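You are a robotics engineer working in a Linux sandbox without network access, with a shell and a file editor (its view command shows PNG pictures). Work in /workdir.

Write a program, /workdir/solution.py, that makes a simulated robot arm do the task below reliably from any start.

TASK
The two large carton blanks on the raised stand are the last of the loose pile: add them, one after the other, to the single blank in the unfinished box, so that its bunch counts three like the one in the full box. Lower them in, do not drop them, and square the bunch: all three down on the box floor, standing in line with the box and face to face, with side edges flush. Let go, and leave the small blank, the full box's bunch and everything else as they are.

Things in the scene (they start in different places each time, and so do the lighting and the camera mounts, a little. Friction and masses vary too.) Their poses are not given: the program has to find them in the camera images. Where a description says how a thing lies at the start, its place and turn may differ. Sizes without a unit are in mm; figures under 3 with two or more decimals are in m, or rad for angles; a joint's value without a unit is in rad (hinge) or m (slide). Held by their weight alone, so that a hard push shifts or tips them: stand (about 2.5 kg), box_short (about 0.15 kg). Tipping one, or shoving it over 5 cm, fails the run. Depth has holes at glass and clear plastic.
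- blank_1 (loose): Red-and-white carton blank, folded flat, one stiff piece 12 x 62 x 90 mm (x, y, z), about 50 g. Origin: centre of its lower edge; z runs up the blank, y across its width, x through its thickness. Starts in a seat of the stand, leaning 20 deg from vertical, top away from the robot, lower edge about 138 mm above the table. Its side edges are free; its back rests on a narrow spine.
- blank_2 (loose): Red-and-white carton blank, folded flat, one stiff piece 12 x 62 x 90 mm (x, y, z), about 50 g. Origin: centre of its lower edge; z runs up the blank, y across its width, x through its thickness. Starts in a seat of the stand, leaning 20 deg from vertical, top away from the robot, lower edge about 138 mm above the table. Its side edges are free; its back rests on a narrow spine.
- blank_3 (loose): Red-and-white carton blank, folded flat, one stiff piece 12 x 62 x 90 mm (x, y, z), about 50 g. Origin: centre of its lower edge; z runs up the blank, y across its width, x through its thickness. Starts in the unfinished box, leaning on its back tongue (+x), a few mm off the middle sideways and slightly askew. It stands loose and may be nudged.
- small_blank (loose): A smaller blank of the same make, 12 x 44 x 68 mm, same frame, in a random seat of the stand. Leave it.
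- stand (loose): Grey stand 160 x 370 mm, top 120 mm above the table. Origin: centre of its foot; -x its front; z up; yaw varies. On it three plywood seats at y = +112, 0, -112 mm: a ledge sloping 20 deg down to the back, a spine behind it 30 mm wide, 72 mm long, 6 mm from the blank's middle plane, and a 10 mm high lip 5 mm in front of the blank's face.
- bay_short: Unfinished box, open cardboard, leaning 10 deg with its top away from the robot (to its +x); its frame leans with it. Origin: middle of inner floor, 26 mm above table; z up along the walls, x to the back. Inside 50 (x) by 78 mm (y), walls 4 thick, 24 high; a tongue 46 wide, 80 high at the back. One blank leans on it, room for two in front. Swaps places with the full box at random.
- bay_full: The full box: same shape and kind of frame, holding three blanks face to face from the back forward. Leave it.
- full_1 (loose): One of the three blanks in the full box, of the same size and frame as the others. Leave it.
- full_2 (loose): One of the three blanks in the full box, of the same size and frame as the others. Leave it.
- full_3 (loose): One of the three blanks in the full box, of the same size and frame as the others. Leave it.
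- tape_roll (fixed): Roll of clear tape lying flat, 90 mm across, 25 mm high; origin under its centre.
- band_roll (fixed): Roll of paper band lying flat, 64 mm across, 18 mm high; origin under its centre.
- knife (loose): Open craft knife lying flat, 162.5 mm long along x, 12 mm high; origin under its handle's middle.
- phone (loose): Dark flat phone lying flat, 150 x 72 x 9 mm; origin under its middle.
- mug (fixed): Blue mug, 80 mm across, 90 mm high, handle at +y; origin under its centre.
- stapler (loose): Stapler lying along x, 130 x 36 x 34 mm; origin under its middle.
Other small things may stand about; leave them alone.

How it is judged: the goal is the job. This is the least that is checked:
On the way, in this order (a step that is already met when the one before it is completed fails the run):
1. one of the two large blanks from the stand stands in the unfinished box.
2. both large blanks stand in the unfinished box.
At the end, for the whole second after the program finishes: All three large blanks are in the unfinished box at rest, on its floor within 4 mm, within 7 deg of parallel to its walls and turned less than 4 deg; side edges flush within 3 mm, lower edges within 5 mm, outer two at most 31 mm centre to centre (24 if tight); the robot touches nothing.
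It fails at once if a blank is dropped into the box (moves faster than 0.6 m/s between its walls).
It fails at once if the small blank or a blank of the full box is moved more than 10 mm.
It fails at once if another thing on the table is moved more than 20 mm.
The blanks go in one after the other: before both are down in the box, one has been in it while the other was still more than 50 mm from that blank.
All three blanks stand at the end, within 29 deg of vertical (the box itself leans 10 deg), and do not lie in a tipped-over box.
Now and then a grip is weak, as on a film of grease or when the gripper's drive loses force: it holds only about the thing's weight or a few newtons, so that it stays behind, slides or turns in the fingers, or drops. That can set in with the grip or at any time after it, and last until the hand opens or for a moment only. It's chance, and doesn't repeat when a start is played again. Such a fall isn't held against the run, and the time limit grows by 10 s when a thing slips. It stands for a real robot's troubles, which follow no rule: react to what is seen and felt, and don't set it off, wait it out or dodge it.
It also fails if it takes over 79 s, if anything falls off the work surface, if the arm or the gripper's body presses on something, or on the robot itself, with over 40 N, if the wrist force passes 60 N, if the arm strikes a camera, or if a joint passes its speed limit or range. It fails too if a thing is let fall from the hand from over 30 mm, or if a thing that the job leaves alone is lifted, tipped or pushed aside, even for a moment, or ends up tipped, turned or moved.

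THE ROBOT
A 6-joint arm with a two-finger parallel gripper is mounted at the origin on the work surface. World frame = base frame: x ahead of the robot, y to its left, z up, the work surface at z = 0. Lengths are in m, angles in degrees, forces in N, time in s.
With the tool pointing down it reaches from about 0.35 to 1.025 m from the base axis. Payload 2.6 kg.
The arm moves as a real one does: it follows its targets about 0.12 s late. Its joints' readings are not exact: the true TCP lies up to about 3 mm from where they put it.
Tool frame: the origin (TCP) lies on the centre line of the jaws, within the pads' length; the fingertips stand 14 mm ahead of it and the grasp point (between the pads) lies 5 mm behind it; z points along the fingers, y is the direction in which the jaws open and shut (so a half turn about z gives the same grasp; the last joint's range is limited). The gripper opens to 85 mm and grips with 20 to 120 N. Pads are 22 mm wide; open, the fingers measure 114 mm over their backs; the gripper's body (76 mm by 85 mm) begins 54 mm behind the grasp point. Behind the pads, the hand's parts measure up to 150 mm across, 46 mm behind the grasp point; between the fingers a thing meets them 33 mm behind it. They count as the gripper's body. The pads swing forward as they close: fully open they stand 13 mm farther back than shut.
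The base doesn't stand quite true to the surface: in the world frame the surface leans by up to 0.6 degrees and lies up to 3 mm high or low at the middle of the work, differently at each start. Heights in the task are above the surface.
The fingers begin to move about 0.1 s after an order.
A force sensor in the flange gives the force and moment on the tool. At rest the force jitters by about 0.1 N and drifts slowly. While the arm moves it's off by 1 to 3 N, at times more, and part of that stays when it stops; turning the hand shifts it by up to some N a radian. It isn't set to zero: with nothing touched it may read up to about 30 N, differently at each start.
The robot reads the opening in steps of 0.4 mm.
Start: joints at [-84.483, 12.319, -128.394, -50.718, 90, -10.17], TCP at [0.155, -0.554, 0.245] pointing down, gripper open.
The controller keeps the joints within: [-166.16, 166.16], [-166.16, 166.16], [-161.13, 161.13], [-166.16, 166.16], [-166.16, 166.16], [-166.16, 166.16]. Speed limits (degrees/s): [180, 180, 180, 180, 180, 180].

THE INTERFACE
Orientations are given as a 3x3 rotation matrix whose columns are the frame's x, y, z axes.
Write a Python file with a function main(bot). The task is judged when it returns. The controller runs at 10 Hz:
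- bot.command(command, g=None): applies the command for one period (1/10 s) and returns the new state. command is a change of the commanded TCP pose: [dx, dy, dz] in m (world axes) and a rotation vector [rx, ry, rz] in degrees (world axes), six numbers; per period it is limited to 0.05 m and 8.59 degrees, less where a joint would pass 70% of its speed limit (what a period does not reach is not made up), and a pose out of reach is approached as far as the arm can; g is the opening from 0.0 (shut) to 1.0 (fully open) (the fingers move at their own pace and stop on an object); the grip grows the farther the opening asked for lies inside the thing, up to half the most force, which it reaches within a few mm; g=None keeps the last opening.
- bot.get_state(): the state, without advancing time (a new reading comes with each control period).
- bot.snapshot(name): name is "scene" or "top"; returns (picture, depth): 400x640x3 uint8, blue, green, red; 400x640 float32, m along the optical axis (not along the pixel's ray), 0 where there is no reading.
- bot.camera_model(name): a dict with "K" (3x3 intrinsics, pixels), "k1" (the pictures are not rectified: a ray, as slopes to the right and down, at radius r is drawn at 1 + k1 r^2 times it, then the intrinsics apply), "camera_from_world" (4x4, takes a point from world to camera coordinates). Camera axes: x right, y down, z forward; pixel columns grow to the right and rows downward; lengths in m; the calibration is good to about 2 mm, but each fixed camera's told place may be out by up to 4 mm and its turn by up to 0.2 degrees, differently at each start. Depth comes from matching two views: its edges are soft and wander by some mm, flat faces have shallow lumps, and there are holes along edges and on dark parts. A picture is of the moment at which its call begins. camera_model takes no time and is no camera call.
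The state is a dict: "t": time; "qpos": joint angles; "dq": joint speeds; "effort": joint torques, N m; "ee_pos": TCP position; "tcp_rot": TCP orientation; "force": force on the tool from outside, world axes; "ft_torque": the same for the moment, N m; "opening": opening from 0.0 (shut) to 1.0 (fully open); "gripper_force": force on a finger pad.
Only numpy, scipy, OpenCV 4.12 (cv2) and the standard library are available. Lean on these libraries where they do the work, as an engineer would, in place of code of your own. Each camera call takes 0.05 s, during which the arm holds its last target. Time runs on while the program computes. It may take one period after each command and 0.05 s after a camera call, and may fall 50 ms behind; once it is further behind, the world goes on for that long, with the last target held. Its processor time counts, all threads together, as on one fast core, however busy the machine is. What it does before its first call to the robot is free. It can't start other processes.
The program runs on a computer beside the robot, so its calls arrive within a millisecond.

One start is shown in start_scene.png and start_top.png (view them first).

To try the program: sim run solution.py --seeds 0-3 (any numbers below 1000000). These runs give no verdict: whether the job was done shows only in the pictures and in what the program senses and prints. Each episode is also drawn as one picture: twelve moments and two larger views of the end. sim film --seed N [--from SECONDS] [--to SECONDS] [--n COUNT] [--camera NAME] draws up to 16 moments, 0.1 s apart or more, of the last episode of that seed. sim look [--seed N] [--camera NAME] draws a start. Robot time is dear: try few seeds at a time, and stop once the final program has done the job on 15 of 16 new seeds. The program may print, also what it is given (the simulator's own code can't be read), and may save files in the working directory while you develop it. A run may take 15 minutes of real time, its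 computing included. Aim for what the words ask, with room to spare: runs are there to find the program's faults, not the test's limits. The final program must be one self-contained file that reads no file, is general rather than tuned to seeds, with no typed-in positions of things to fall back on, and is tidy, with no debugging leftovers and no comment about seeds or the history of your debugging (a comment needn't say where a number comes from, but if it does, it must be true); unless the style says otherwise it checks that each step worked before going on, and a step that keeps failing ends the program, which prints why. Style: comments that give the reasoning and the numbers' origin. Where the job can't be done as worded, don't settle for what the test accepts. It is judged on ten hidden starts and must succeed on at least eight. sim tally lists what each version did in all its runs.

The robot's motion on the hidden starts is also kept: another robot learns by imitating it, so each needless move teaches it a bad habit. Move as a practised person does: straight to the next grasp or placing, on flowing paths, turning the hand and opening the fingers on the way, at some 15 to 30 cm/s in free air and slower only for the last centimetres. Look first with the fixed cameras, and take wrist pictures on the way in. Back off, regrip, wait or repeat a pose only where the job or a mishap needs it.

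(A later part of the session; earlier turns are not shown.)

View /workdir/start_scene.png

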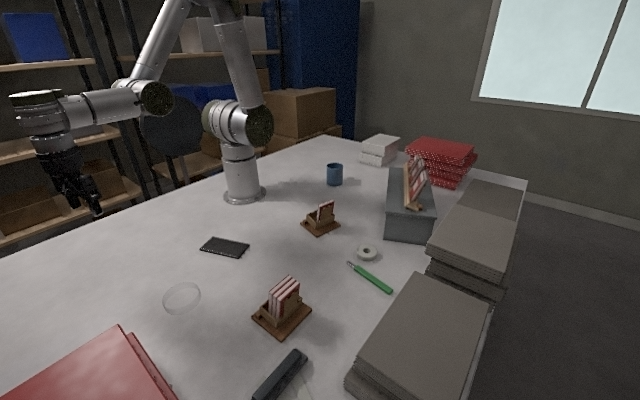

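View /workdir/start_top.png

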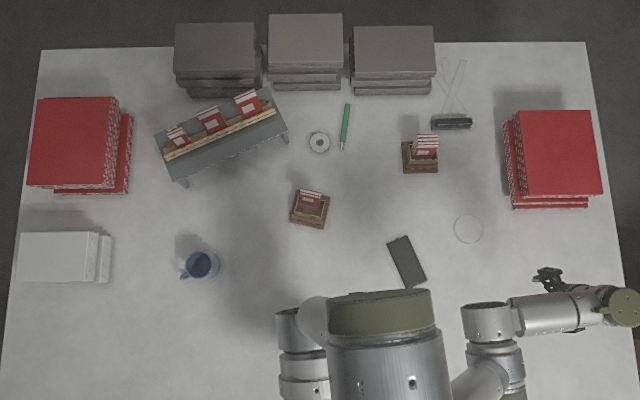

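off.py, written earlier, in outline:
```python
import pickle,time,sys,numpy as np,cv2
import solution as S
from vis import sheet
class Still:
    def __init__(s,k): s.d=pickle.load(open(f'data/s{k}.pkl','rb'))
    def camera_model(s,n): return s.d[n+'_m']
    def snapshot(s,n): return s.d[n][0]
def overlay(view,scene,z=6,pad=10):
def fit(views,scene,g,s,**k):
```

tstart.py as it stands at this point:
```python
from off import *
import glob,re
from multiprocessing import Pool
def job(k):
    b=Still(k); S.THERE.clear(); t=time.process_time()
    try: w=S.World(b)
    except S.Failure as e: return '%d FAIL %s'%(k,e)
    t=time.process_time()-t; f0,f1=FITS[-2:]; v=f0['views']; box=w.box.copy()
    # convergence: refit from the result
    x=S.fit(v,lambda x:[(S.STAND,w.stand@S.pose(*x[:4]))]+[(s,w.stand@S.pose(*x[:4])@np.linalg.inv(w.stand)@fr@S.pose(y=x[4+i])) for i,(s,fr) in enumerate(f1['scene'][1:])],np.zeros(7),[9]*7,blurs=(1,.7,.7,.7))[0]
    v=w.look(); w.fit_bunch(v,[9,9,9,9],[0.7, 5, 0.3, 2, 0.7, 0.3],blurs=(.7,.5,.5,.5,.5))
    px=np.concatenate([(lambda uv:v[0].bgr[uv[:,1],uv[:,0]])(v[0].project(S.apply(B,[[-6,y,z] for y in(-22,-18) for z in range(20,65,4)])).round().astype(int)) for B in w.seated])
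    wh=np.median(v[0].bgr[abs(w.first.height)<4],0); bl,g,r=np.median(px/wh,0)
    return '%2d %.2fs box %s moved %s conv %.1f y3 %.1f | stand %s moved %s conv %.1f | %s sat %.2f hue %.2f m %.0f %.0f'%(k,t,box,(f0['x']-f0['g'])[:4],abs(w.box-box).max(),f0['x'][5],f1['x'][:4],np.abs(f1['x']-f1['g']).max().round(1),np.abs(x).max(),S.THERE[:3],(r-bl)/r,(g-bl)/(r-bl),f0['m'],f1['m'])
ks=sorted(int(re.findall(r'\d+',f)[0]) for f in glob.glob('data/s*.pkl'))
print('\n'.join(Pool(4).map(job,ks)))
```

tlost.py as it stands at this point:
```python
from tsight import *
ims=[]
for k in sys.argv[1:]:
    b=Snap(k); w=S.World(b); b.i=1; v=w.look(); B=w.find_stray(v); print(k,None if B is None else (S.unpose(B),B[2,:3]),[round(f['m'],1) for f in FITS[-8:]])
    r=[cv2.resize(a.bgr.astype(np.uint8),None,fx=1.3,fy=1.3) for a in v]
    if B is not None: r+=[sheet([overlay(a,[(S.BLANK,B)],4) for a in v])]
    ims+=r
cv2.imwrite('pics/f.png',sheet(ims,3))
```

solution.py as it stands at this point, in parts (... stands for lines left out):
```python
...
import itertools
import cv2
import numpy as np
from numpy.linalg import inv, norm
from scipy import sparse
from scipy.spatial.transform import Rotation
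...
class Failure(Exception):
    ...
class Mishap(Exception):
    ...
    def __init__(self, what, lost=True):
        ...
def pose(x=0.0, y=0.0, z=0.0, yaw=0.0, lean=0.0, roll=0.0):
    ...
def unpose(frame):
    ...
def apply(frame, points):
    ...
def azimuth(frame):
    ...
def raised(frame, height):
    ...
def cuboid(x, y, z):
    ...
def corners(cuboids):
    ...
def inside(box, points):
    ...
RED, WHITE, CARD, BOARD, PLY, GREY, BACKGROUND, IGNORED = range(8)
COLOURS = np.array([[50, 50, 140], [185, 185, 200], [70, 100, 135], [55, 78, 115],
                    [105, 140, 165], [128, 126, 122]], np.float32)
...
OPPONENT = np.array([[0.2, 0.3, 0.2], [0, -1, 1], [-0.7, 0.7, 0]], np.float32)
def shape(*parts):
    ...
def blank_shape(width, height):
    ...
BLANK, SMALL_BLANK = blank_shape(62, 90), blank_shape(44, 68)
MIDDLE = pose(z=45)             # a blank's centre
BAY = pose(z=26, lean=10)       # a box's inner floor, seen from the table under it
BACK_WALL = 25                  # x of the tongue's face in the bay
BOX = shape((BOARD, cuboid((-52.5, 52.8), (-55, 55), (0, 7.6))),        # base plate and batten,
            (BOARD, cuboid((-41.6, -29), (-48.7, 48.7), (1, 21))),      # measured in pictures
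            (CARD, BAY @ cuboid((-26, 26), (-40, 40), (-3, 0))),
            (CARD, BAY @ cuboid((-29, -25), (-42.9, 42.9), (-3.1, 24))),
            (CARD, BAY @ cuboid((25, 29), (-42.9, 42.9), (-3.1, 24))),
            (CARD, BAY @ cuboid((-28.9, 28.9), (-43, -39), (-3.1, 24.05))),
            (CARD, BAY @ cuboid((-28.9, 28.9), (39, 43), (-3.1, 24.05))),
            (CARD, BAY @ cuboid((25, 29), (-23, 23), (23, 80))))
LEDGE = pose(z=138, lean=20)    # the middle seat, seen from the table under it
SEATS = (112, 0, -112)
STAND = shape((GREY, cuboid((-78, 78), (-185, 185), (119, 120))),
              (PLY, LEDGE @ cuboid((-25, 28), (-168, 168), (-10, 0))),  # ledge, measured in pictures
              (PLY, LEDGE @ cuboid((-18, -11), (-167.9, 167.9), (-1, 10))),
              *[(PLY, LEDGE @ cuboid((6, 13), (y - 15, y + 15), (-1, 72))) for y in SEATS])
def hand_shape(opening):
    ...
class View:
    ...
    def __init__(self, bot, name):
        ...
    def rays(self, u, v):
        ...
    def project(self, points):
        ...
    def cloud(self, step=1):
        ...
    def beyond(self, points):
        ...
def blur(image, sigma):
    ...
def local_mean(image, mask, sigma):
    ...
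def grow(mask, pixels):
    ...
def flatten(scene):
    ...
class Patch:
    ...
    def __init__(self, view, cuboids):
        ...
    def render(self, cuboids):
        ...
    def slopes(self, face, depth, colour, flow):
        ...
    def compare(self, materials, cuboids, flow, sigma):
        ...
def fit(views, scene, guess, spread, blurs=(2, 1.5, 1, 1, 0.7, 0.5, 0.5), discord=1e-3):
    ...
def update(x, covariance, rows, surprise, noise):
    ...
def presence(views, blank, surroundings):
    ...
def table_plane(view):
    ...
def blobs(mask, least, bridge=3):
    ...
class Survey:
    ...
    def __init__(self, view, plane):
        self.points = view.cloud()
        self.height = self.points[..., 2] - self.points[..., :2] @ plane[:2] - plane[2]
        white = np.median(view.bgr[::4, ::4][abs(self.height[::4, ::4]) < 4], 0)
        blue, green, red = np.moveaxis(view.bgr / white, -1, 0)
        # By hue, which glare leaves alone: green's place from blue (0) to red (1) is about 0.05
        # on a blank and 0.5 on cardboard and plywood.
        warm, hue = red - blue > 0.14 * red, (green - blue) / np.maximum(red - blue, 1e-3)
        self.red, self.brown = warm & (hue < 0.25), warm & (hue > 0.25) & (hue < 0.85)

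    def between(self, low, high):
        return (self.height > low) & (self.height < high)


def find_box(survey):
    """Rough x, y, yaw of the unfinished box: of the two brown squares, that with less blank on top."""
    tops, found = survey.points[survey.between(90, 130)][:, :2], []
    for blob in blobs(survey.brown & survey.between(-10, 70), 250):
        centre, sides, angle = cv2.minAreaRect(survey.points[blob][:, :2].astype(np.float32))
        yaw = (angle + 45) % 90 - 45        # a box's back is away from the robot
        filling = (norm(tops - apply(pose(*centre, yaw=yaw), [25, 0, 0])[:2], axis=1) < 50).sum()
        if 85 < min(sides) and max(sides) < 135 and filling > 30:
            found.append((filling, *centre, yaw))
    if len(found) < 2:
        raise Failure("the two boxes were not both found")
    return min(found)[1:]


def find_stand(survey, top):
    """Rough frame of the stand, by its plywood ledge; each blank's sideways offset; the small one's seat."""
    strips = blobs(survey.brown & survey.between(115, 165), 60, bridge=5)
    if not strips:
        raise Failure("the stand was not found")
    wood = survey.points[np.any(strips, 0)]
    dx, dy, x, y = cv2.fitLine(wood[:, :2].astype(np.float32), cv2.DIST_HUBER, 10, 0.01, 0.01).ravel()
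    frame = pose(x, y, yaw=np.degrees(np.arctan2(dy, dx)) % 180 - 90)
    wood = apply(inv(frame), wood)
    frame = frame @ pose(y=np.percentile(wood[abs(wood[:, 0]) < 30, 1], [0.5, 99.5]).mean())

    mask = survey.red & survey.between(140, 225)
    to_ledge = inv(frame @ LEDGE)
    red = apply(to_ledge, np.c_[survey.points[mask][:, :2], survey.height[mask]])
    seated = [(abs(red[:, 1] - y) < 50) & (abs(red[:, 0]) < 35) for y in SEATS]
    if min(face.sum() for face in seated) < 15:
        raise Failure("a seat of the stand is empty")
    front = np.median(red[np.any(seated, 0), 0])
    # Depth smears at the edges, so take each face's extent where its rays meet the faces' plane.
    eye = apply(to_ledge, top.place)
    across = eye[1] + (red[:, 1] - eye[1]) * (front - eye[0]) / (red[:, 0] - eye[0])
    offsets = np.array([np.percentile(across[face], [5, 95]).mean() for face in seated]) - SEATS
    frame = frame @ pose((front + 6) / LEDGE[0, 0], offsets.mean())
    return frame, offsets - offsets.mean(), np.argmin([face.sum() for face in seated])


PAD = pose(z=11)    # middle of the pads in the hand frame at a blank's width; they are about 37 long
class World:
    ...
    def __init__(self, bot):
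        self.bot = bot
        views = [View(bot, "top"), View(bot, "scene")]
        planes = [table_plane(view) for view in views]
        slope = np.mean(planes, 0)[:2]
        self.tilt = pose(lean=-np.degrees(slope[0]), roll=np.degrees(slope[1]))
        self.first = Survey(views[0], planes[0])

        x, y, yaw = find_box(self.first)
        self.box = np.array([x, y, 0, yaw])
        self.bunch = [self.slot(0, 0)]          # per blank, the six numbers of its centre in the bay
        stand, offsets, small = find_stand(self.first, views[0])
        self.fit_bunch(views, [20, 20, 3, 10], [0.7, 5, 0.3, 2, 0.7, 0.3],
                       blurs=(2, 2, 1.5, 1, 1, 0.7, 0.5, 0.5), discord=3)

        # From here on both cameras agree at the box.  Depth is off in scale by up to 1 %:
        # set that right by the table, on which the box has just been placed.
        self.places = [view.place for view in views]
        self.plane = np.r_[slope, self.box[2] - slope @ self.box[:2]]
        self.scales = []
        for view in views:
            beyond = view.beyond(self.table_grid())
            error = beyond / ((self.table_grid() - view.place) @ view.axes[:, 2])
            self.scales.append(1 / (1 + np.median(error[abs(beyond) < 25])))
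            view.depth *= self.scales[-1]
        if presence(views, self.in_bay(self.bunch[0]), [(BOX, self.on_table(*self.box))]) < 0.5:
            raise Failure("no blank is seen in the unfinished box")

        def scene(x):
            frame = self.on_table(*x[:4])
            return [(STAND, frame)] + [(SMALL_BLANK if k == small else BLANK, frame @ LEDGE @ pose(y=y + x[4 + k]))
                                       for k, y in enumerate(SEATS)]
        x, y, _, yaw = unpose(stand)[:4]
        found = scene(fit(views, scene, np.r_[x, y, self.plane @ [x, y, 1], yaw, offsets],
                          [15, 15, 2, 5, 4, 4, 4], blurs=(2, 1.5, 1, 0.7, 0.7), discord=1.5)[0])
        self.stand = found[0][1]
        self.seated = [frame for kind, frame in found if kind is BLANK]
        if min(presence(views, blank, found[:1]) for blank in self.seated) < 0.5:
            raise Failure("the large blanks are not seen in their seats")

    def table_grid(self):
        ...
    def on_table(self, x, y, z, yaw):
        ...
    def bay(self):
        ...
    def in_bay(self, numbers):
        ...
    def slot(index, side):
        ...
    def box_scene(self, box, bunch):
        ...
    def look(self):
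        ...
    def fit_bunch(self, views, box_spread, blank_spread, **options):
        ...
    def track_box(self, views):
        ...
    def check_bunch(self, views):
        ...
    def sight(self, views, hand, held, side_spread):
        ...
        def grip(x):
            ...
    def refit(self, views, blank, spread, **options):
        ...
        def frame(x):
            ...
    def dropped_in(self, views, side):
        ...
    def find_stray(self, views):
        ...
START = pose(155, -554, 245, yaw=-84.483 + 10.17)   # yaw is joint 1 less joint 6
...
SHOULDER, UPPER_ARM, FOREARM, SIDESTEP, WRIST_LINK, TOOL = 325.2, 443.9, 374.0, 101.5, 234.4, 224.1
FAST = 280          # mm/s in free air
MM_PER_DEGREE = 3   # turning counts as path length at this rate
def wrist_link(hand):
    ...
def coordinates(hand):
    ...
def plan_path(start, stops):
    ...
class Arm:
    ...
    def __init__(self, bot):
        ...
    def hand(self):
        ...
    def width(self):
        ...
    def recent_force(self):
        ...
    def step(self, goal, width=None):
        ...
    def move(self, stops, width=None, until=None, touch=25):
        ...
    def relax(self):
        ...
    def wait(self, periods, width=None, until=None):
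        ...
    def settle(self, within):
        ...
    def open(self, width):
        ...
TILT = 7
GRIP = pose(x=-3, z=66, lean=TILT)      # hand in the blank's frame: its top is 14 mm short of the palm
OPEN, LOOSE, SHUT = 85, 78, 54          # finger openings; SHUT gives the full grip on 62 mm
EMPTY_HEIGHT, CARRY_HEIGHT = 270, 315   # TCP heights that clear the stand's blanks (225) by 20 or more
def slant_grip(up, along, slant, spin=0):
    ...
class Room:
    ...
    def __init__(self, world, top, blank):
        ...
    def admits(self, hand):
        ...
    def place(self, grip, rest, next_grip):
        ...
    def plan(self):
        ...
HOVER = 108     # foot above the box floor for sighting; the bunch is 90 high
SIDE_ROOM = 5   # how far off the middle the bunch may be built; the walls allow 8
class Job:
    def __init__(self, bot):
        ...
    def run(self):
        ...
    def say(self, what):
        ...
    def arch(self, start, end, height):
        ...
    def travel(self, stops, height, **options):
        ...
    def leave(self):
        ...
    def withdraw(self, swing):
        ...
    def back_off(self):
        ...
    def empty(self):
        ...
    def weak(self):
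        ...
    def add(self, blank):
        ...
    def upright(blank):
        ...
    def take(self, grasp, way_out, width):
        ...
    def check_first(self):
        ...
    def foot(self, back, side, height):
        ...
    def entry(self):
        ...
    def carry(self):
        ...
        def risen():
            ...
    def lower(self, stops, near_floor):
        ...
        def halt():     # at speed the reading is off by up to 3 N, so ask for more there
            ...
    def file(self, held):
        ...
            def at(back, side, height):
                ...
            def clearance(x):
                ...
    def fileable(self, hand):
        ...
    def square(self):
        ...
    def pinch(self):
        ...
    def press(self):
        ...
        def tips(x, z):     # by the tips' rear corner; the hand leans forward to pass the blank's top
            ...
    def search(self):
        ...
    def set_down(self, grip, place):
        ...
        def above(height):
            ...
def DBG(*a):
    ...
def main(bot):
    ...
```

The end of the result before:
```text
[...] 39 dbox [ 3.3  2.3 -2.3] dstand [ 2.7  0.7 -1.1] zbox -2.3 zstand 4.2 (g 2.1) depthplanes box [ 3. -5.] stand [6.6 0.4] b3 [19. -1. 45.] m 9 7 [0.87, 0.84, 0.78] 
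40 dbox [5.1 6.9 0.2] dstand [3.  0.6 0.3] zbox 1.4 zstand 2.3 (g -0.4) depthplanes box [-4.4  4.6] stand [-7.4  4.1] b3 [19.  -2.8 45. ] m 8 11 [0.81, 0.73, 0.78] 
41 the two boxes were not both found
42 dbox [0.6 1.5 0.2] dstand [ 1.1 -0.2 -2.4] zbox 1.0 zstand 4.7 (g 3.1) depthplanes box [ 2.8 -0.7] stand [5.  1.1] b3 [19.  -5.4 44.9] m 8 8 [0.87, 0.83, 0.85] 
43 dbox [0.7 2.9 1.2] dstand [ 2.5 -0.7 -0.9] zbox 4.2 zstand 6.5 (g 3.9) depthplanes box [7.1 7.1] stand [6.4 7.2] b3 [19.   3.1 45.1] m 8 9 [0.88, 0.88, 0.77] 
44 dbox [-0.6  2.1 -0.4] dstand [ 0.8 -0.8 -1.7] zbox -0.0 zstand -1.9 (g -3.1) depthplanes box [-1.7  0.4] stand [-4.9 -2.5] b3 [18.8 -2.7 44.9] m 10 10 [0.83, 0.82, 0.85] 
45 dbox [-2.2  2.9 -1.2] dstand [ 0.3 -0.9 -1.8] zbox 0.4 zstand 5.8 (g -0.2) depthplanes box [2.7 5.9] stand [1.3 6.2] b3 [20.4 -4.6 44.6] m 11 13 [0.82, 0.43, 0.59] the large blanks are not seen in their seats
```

```bash
cd /workdir && export OMP_NUM_THREADS=1 OPENBLAS_NUM_THREADS=1 && cat > t5.py <<'E'
from off import *
import glob,re,off
from multiprocessing import Pool
def run(k,blurs,z0=None,dz=0,dxy=(0,0),bs=[0.7, 5, 0.3, 2, 0.7, 0.3]):
    b=Still(k); w=S.World.__new__(S.World)
    vs=[S.View(b,n) for n in('top','scene')]; pl=[S.table_plane(v) for v in vs]; slope=np.mean(pl,0)[:2]
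    w.tilt=S.pose(lean=-np.degrees(slope[0]), roll=np.degrees(slope[1]))
    try: x,y,yaw=S.find_box(S.Survey(vs[0],pl[0]))
    except S.Failure: x,y,yaw=446,-241,0
    z=0 if z0 is None else (0.25*pl[0]+0.75*pl[1])@[x,y,1]*z0
    w.box=np.array([x+dxy[0],y+dxy[1],z+dz,yaw]); w.bunch=[w.slot(0,0)]; p=vs[0].place.copy()
    w.fit_bunch(vs,[20,20,3,10],bs,blurs=blurs,discord=3)
    return np.r_[w.box,w.bunch[0][:2],(vs[0].place-p)*2,FITS[-1]['m'],FITS[-1]['t']]
A=(2,2,1.5,1,1,.7,.5,.5); B=(4,3,3,2,2,1.5,1,1,.7,.5,.5); C=(3,3,2,2,1.5,1,1,.7,.5,.5)
def job(k):
    ref=run(k,B+(.5,)*5,.8); s='%2d %s |'%(k,ref)
    for bl,z0 in((A,None),(A,.8),(C,None),(C,.8),(B,.8)):
        e=[abs(run(k,bl,z0,dz,d)-ref)[:9].max() for dz,d in((0,(0,0)),(4,(4,-4)),(-4,(-4,4)),(-4,(4,4)))]
        s+=' %.1f/%.1f'%(e[0],max(e))
    return s
ks=sorted(int(re.findall(r'\d+',f)[0]) for f in glob.glob('data/s*.pkl'))
print('\n'.join(Pool(4).map(job,ks)))
E
time python t5.py
```

```text
 0 [525.7 -18.4   6.8 -16.5  18.9   5.6  -4.3  -0.9  -0.7   8.4   0.3] | 1.5/3.0 0.1/1.3 1.5/2.7 0.1/1.3 0.1/1.3
 1 [ 541.4 -110.6   -5.2   -6.3   18.9   -1.2   -0.1   -3.5   -1.6    8.7    0.3] | 1.2/2.3 0.1/1.0 1.2/2.3 0.1/1.0 0.1/1.0
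 2 [ 401.1 -301.7   -2.7   -7.2   19.1    1.7   -6.3    1.4   -1.2    8.7    0.3] | 1.2/2.3 0.3/1.2 1.2/2.4 0.4/1.3 0.4/1.3
 3 [ 428.9 -146.6   -3.   -17.3   19.1    2.7   -0.8    1.8   -1.4    9.8    0.3] | 1.1/2.3 0.3/1.4 1.1/2.3 0.3/1.4 0.3/1.4
 4 [489.1   9.5   4.3   3.3  18.7   5.1   0.2   2.5   0.7   8.    0.2] | 0.8/2.1 0.1/1.4 0.8/2.1 0.1/1.4 0.1/1.4
 5 [ 612.3 -294.6   -3.8  -17.1   19.     5.5    1.7   -0.     0.6    9.4    0.3] | 1.1/2.0 0.5/1.2 1.1/2.0 0.5/1.3 0.5/1.3
 6 [ 590.7 -352.6    1.7    1.1   18.8    3.8    0.5    2.2   -1.7    6.5    0.3] | 0.7/2.0 0.3/1.5 0.7/2.0 0.3/1.5 0.3/1.5
 7 [410.6 -90.7   1.6 -12.7  18.9   4.9   0.1   2.8  -1.5   8.9   0.3] | 0.7/1.8 0.2/1.2 0.7/1.8 0.2/1.3 0.2/1.3
 8 [ 512.8 -335.    -2.7    8.9   18.9   -1.7    2.4    2.6   -0.5    7.2    0.3] | 0.8/1.8 0.2/1.2 0.7/1.8 0.2/1.1 0.2/1.1
 9 [589.3  -4.7   1.   -9.3  19.1  -0.   -6.2   0.8  -2.4  10.2   0.3] | 0.5/1.4 0.6/1.5 0.6/1.4 0.7/1.5 0.8/1.5
10 [ 489.  -247.8    0.3    7.    18.9    0.9    1.8    3.6   -0.2    7.8    0.3] | 0.8/1.6 0.5/1.7 0.8/1.6 0.5/1.8 0.5/1.7
11 [406.7 -97.3  -2.7 -15.1  19.1   1.8   0.9  -1.3  -1.8   8.4   0.3] | 0.2/1.3 0.1/1.2 0.2/1.3 0.1/1.2 0.1/1.2
15 [ 502.3 -221.1   -5.5    8.9   18.9   -3.5   -1.1   -1.4   -2.     8.4    0.3] | 1.0/2.2 0.2/1.3 1.0/2.2 0.2/1.3 0.2/1.3
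17 [ 512.7 -381.9   -4.7  -12.2   18.8   -4.     3.4   -3.4   -0.7    7.7    0.3] | 0.5/1.5 0.3/1.2 0.5/1.5 0.4/1.2 0.3/1.2
18 [423.9 -97.6  -0.7   3.8  18.8   1.3   1.9   0.5  -0.9   7.7   0.3] | 0.1/1.4 0.0/1.2 0.2/1.4 0.0/1.3 0.0/1.3
19 [ 493.9 -268.4   -1.5  -15.6   19.1    5.3   -6.4   -2.4   -0.5   10.3    0.3] | 0.9/5.9 0.9/6.0 0.8/1.8 0.7/1.6 0.7/1.6
20 [ 592.  -300.7    4.5   -3.7   18.8   -3.1    1.     0.4    0.3    8.4    0.3] | 0.5/5.8 0.1/1.7 0.4/1.4 0.1/1.1 0.1/1.1
21 [ 556.1 -174.9    4.6   -4.4   18.8    0.7   -4.2   -3.7   -1.9    8.7    0.3] | 1.3/2.5 0.3/1.4 1.3/2.4 0.5/1.5 0.5/1.5
22 [ 539.  -189.6   -0.1  -12.1   19.1    0.1   -0.4    3.2   -1.5    9.1    0.3] | 0.4/1.4 0.4/1.4 0.3/1.3 0.3/1.3 0.3/1.3
23 [572.  -79.6   4.9 -16.9  19.   -2.9  -0.2   5.   -1.1   8.4   0.3] | 1.3/2.4 0.2/1.1 1.3/2.4 0.2/1.2 0.2/1.2
24 [ 436.1 -257.6   -6.7    1.1   19.4   -5.1   -2.3   -1.5   -1.9    8.6    0.3] | 1.5/2.5 0.3/1.2 1.5/2.5 0.3/1.2 0.3/1.2
25 [ 442.1 -204.7   -3.6   -6.2   19.    -5.3   -0.6   -1.3   -0.5    6.5    0.3] | 0.8/1.9 0.1/1.1 0.8/1.9 0.0/1.1 0.0/1.1
26 [548.7  29.3  -4.2   9.   18.7  -3.1   4.5   4.   -0.2   8.1   0.3] | 1.1/2.4 0.1/1.4 1.1/2.4 0.1/1.4 0.1/1.4
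27 [452.1 -99.8   3.  -17.2  19.2   5.4  -0.6   2.7  -2.4   9.4   0.3] | 0.9/2.1 0.2/1.3 0.9/2.1 0.2/1.3 0.2/1.3
28 [ 568.  -344.4    0.8   -7.    18.9    5.1   -0.9    0.4   -1.1    8.9    0.4] | 0.6/4.8 0.1/3.3 0.7/1.6 0.1/1.0 0.1/1.0
29 [ 622.6 -252.3   -0.    -7.9   18.7   -3.4    1.7   -1.1   -0.7    8.9    0.3] | 0.4/1.3 0.1/0.9 0.4/1.3 0.1/0.9 0.1/0.9
30 [507.5 -58.4  -3.3 -12.5  19.1   4.5   2.2   3.5  -1.9   8.6   0.3] | 0.4/1.5 0.2/1.2 0.4/1.5 0.2/1.3 0.2/1.3
31 [ 582.3 -225.8    5.6   -2.4   18.9    1.4   -5.4   -2.4   -0.7    7.2    0.3] | 1.1/2.4 0.1/1.2 1.1/2.2 0.1/1.2 0.1/1.2
32 [ 399.7 -204.8    1.4    0.1   19.1   -5.6   -4.    -3.7   -1.4    8.8    0.3] | 0.7/1.8 0.2/1.2 0.7/1.8 0.2/1.2 0.2/1.2
33 [ 473.1 -297.9   -0.   -15.    19.    -3.4    0.     0.1    0.1    7.9    0.3] | 0.6/1.6 0.2/1.1 0.5/1.6 0.2/1.1 0.2/1.1
34 [ 564.2 -263.8   -2.     3.9   19.1   -2.8    1.6    1.4   -0.6    7.3    0.3] | 0.3/1.5 0.1/1.2 0.3/1.5 0.1/1.2 0.1/1.2
35 [ 433.2 -300.7   -0.9    2.1   18.9    4.8   -0.4   -3.2   -1.3    7.     0.3] | 0.6/1.8 0.1/1.4 0.5/1.8 0.1/1.4 0.1/1.4
36 [572.4 -13.6   0.6   9.1  19.   -1.2   2.    4.1  -1.    9.1   0.3] | 0.2/1.3 0.1/1.0 0.2/1.2 0.1/1.0 0.1/1.0
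37 [606.5 -75.7  -2.2  -2.6  18.8  -6.3   1.8   1.5  -0.9   8.    0.3] | 0.2/1.4 0.2/1.3 0.3/1.5 0.3/1.4 0.4/1.4
38 [ 581.6 -140.9    0.4   -2.4   18.9    1.8   -3.8   -3.5   -1.5    8.     0.3] | 0.2/1.4 0.1/1.1 0.2/1.4 0.1/1.2 0.1/1.2
39 [ 387.2 -291.2   -2.8    7.    19.    -0.8    2.7    3.2   -2.     8.7    0.3] | 0.9/1.7 0.5/1.3 1.0/1.6 0.5/1.2 0.5/1.2
40 [ 454.8 -160.5    2.   -13.1   19.    -2.8    5.5    6.7   -0.3    8.4    0.3] | 0.6/1.7 0.1/1.2 0.6/1.7 0.1/1.2 0.1/1.2
41 [ 447.7 -242.1    3.7   -0.6   19.     4.6    0.1   -0.4   -0.5    7.8    0.3] | 1.2/2.3 0.1/1.1 1.2/2.2 0.1/1.1 0.2/1.1
42 [ 423.8 -366.7    1.1    4.5   19.    -5.5    0.7    1.5    0.1    7.6    0.3] | 0.1/1.1 0.1/1.1 0.1/1.1 0.1/1.1 0.1/1.1
43 [550.4  27.5   5.9  -3.2  19.    3.1   2.1   1.9   0.4   7.5   0.3] | 1.7/2.9 0.1/1.3 1.7/2.9 0.1/1.3 0.1/1.3
44 [ 636.4 -161.    -0.1  -11.8   18.8   -2.7   -0.7    2.1   -0.3    9.9    0.3] | 0.1/1.1 0.2/1.0 0.2/1.1 0.1/1.1 0.1/1.1
45 [ 484.1 -323.8    6.4  -15.5   19.2   -4.3   -4.3    2.5   -1.9    8.7    0.3] | 6.1/7.5 5.2/6.1 1.1/6.6 0.4/1.6 0.3/1.5

real	0m52.040s
user	2m52.082s
sys	0m10.218s
```

```bash
cd /workdir && export OMP_NUM_THREADS=1 OPENBLAS_NUM_THREADS=1 && cat > t6.py <<'E'
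from off import *
ims=[]
for k in map(int,sys.argv[1:]):
    b=Still(k); v=S.View(b,'top'); sv=S.Survey(v,S.table_plane(v))
    white=np.median(v.bgr[::4,::4][abs(sv.height[::4,::4])<4],0); bl,g,r=np.moveaxis(S.blur(v.bgr,.7)/white,-1,0)
    sat=(r-bl)/r; hue=(g-bl)/np.maximum(r-bl,1e-3)
    W=np.s_[80:260,140:440]
    for x in (v.bgr.astype(np.uint8),cv2.applyColorMap((sat*255/.3).clip(0,255).astype(np.uint8),cv2.COLORMAP_JET),cv2.applyColorMap((hue*255*(sat>.06)).clip(0,255).astype(np.uint8),cv2.COLORMAP_JET)):
        ims.append(cv2.resize(x[W],None,fx=2.2,fy=2.2,interpolation=0))
cv2.imwrite('pics/f.png',sheet(ims,3))
ims=[]
import glob,re
for k in sorted(int(re.findall(r'\d+',f)[0]) for f in glob.glob('data/s*.pkl')):
    im=Still(k).snapshot('top')[0][80:280,140:440].copy(); cv2.putText(im,str(k),(5,20),0,.6,(0,255,255),2); ims.append(im)
cv2.imwrite('pics/g.png',sheet(ims,6))
E
python t6.py 41 15 45
```

View /workdir/pics/f.png

View /workdir/pics/g.png

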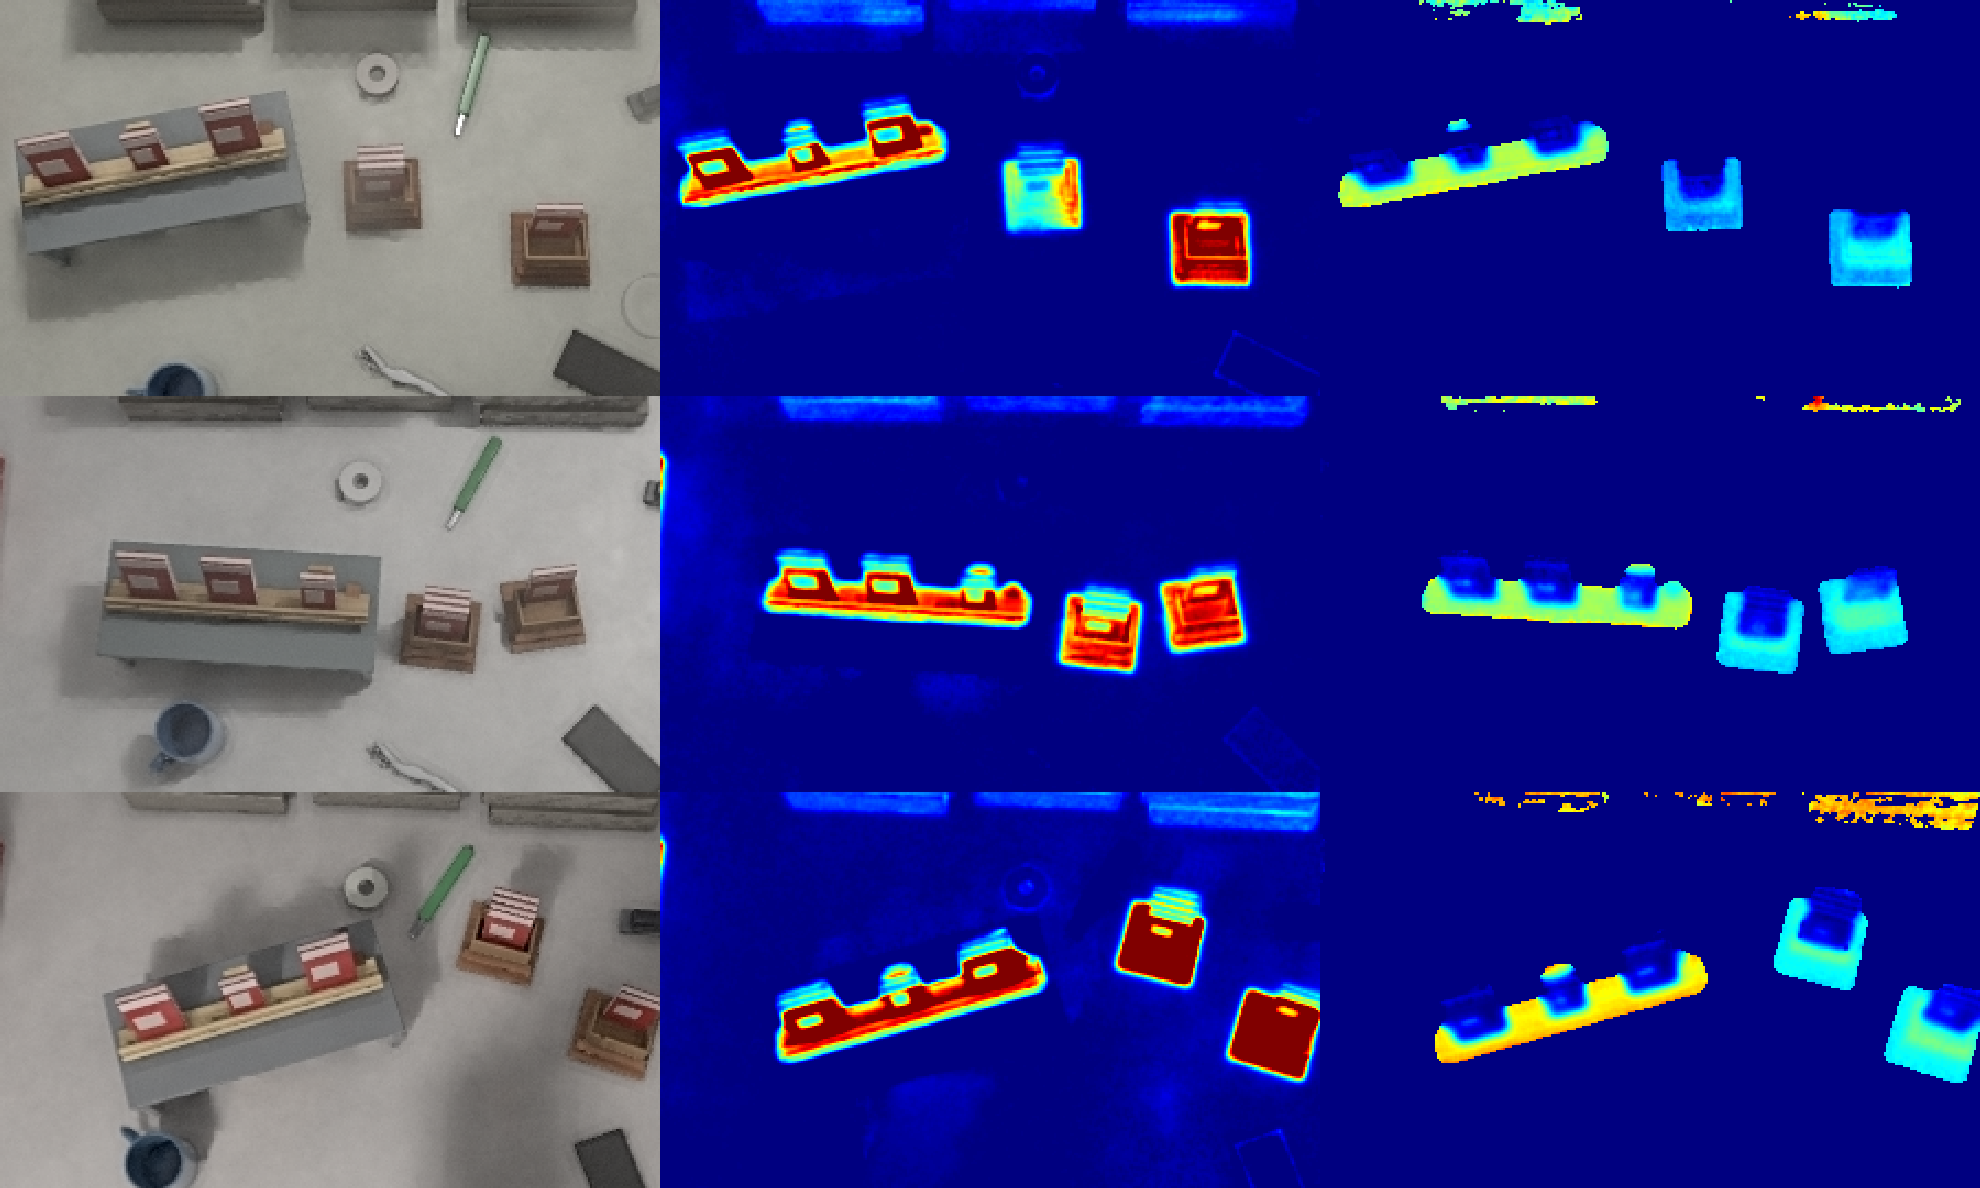

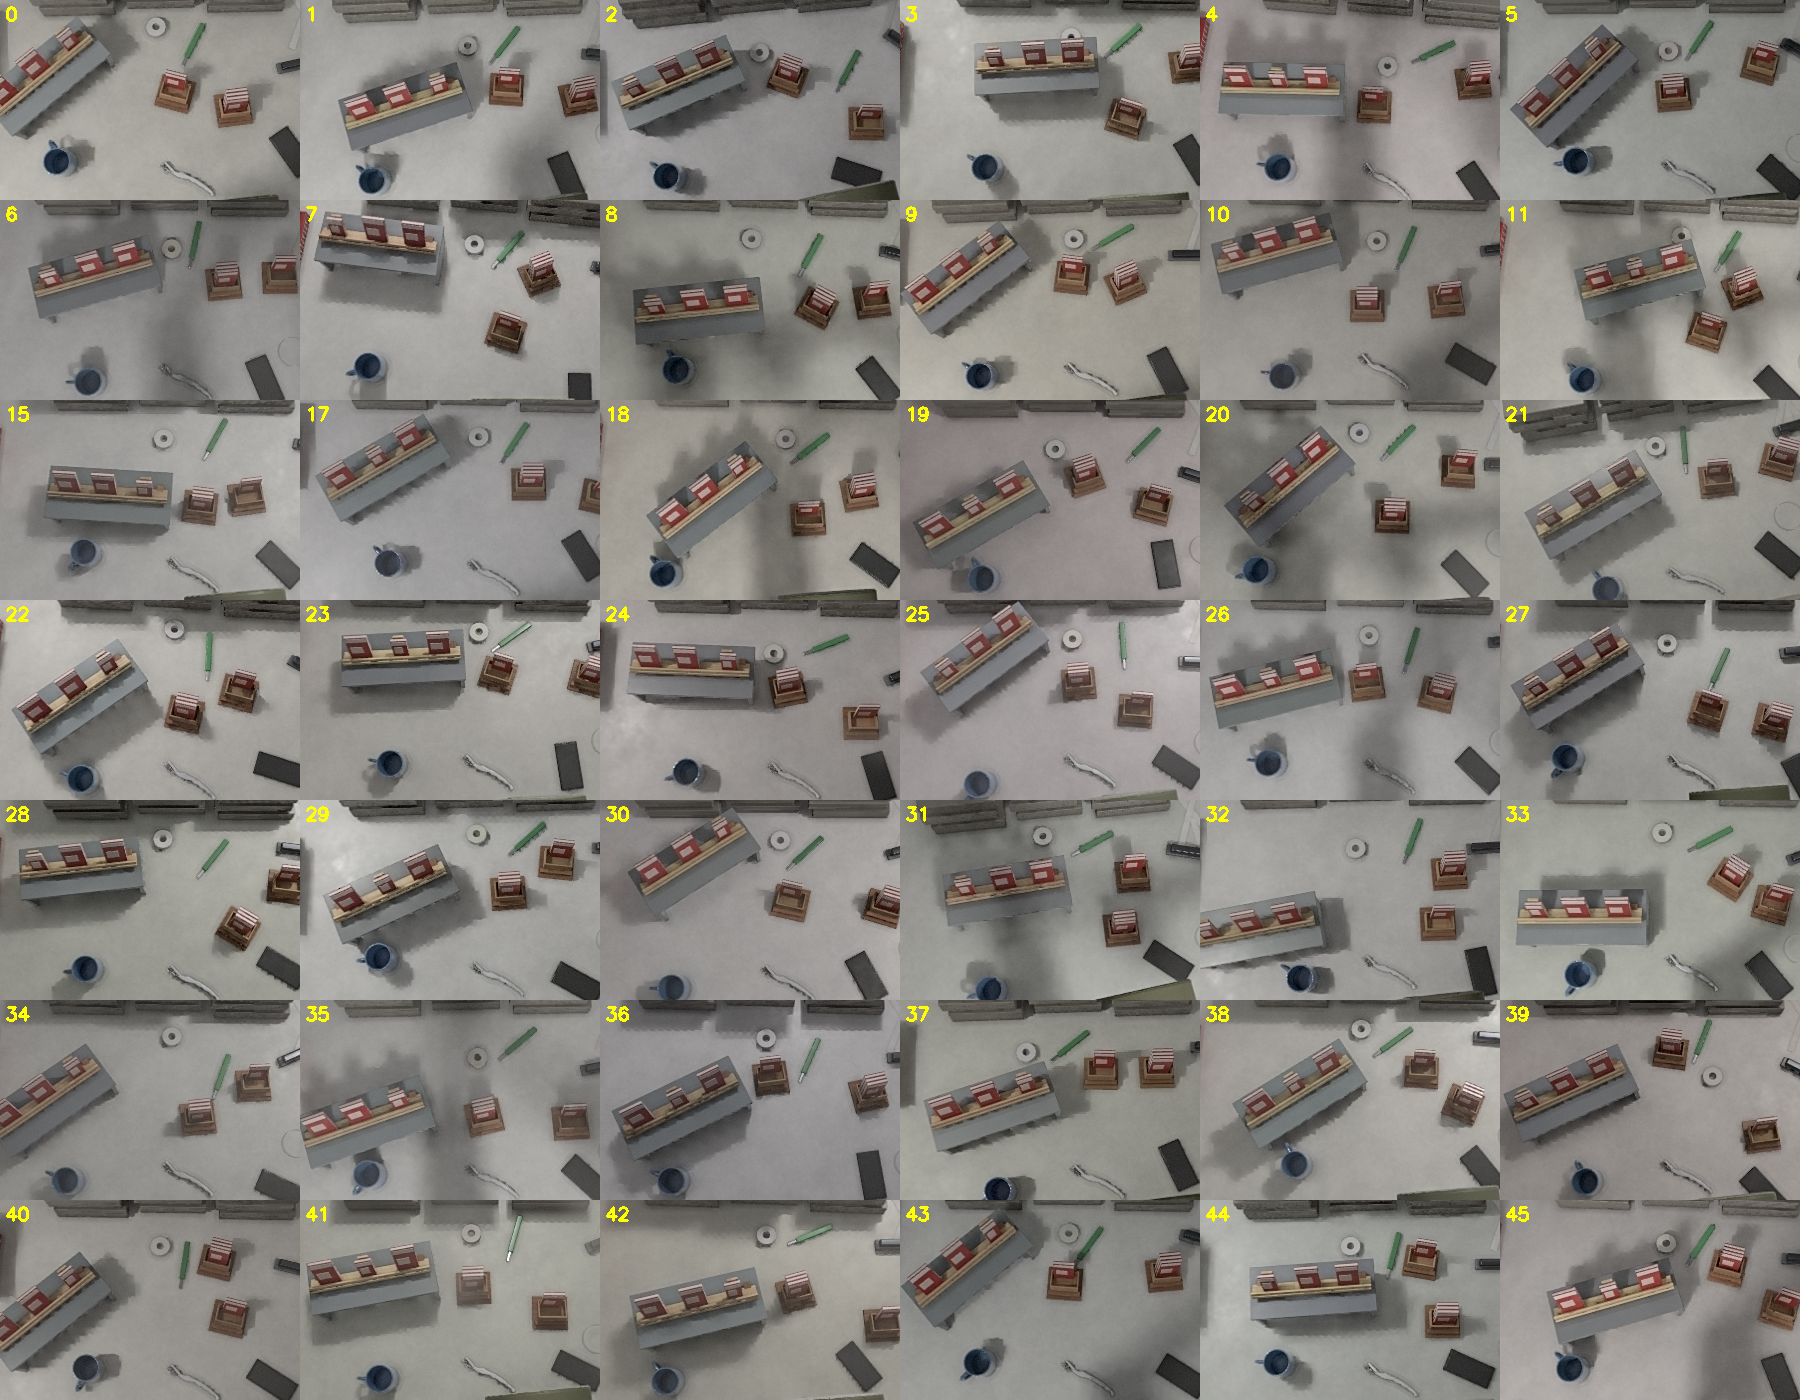

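```bash
cd /workdir && export OMP_NUM_THREADS=1 OPENBLAS_NUM_THREADS=1 && python - <<'E'
s=open('solution.py').read()
old=s[s.index("        blue, green, red = np.moveaxis(view.bgr / white, -1, 0)"):s.index("    def between(self")]
new='''        blue, green, red = np.moveaxis(blur(view.bgr, 0.7) / white + 1e-3, -1, 0)
        # Warmth is under 0.05 on the table and 0.3 or more on the work, but a smudge on the lens can
        # cut that to 0.1: so outlines are drawn against the warmest colour nearby.
        warmth = (red - blue) / red
        self.warm = warmth > np.maximum(0.06, 0.35 * cv2.dilate(warmth, np.ones((5, 5))))
        # Hue bears a smudge well: green's place from blue (0) to red (1) is about 0.05 on a blank
        # and 0.6 on plywood.
        hue = (green - blue) / np.maximum(red - blue, 1e-3)
        self.red, self.wood = self.warm & (hue < 0.22), self.warm & (hue > 0.35) & (hue < 0.85)

'''
s=s.replace(old,new)
s=s.replace("blobs(survey.brown & survey.between(-10, 70), 250)","blobs(survey.warm & survey.between(-10, 70), 250)")
s=s.replace("blobs(survey.brown & survey.between(115, 165)","blobs(survey.wood & survey.between(115, 165)")
s=s.replace('''        self.box = np.array([x, y, 0, yaw])
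''','''        # The scene camera stands lower, so its depth errs less in height.
        self.box = np.array([x, y, np.average(planes, 0, weights=(1, 3)) @ [x, y, 1], yaw])
''')
s=s.replace("blurs=(2, 2, 1.5, 1, 1, 0.7, 0.5, 0.5), discord=3)","blurs=(4, 3, 3, 2, 2, 1.5, 1, 1, 0.7, 0.5, 0.5), discord=3)")
open('solution.py','w').write(s)
E
python tstart.py
```

```text
 0 0.50s box [525.8 -18.6   7.1 -16.6] moved [-8.5  0.9  1.  -0.3] conv 0.1 y3 5.6 | stand [565.3 356.4  12.8  40.5] moved 6.3 conv 0.8 | [0.79, 0.82, 0.85] sat 0.52 hue -0.02 m 8 13
1 FAIL a seat of the stand is empty
2 FAIL a seat of the stand is empty
 3 0.45s box [ 429.  -146.9   -3.   -17.4] moved [-1.6  2.8  0.8  0.1] conv 0.2 y3 2.9 | stand [564.8 128.6  -0.    5.5] moved 3.7 conv 1.1 | [0.91, 0.91, 0.9] sat 0.48 hue 0.02 m 10 12
 4 0.40s box [489.1   9.4   4.4   3.2] moved [-2.8  1.7  1.6  2. ] conv 0.1 y3 5.1 | stand [494.5 283.6   3.4   4.3] moved 4.7 conv 1.1 | [0.82, 0.86, 0.92] sat 0.52 hue 0.00 m 8 10
5 FAIL a seat of the stand is empty
6 FAIL a seat of the stand is empty
7 FAIL a seat of the stand is empty
 8 0.49s box [ 512.9 -335.    -2.9    8.9] moved [ 1.5 -1.4 -0.  -0.1] conv 0.1 y3 -1.7 | stand [447.4 199.4  -3.1   8. ] moved 2.2 conv 0.1 | [0.88, 0.9, 0.93] sat 0.55 hue -0.01 m 7 8
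9 FAIL a seat of the stand is empty
10 0.49s box [ 489.2 -247.9   -0.2    6.9] moved [-2.1  4.4  1.3 -0.3] conv 0.2 y3 1.2 | stand [600.6 279.5   3.7  17.5] moved 4.2 conv 0.3 | [0.87, 0.84, 0.73] sat 0.50 hue 0.01 m 8 9
11 FAIL a seat of the stand is empty
15 FAIL a seat of the stand is empty
17 FAIL a seat of the stand is empty
18 0.47s box [423.9 -97.7  -0.6   3.8] moved [-0.6 -0.3 -1.2 -0.7] conv 0.0 y3 1.3 | stand [465.  190.1   1.6  39.5] moved 2.5 conv 0.1 | [0.85, 0.9, 0.88] sat 0.53 hue -0.02 m 8 9
19 FAIL a seat of the stand is empty
20 0.51s box [ 592.  -300.7    4.7   -3.7] moved [-2.8  2.8  2.6  0.1] conv 0.0 y3 -3.1 | stand [518.1 223.3   0.2  42.1] moved 5.7 conv 0.6 | [0.92, 0.92, 0.93] sat 0.56 hue -0.02 m 8 9
21 0.48s box [ 556.3 -175.5    5.3   -4.3] moved [-1.3 -2.1 -1.3 -1.4] conv 0.4 y3 0.9 | stand [528.  203.3   5.1  20.4] moved 5.5 conv 0.2 | [0.92, 0.87, 0.83] sat 0.28 hue 0.02 m 9 10
22 FAIL a seat of the stand is empty
23 FAIL a seat of the stand is empty
24 FAIL a seat of the stand is empty
25 FAIL a seat of the stand is empty
26 FAIL a seat of the stand is empty
27 FAIL a seat of the stand is empty
28 0.46s box [ 568.  -344.4    1.    -6.9] moved [ 1.8  0.7 -2.6 -0.2] conv 0.1 y3 5.1 | stand [592.5 297.    3.    7.2] moved 4.6 conv 0.3 | [0.91, 0.9, 0.89] sat 0.53 hue 0.01 m 9 8
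29 FAIL a seat of the stand is empty
30 FAIL a seat of the stand is empty
31 FAIL a seat of the stand is empty
32 FAIL a seat of the stand is empty
33 0.43s box [ 473.2 -298.    -0.   -15.2] moved [-3.3  3.3  2.1 -1.4] conv 0.2 y3 -3.3 | stand [405.2 267.7  -0.2   1.6] moved 3.8 conv 0.3 | [0.88, 0.89, 0.91] sat 0.53 hue -0.00 m 8 10
34 FAIL a seat of the stand is empty
35 FAIL a seat of the stand is empty
36 FAIL a seat of the stand is empty
37 FAIL a seat of the stand is empty
38 0.49s box [ 581.6 -140.9    0.5   -2.4] moved [-2.8 -0.9 -0.7 -0.2] conv 0.1 y3 1.8 | stand [480.7 228.3  -2.2  34.7] moved 4.7 conv 1.1 | [0.91, 0.89, 0.9] sat 0.41 hue 0.01 m 8 10
39 FAIL a seat of the stand is empty
40 FAIL a seat of the stand is empty
41 0.44s box [ 447.7 -242.1    4.2   -0.6] moved [ 1.2 -1.1 -2.  -0.2] conv 0.1 y3 4.5 | stand [531.5 292.5   1.8  11. ] moved 1.9 conv 0.2 | [0.82, 0.88, 0.86] sat 0.40 hue 0.03 m 8 9
42 FAIL a seat of the stand is empty
43 FAIL a seat of the stand is empty
44 FAIL a seat of the stand is empty
45 FAIL the two boxes were not both found
```

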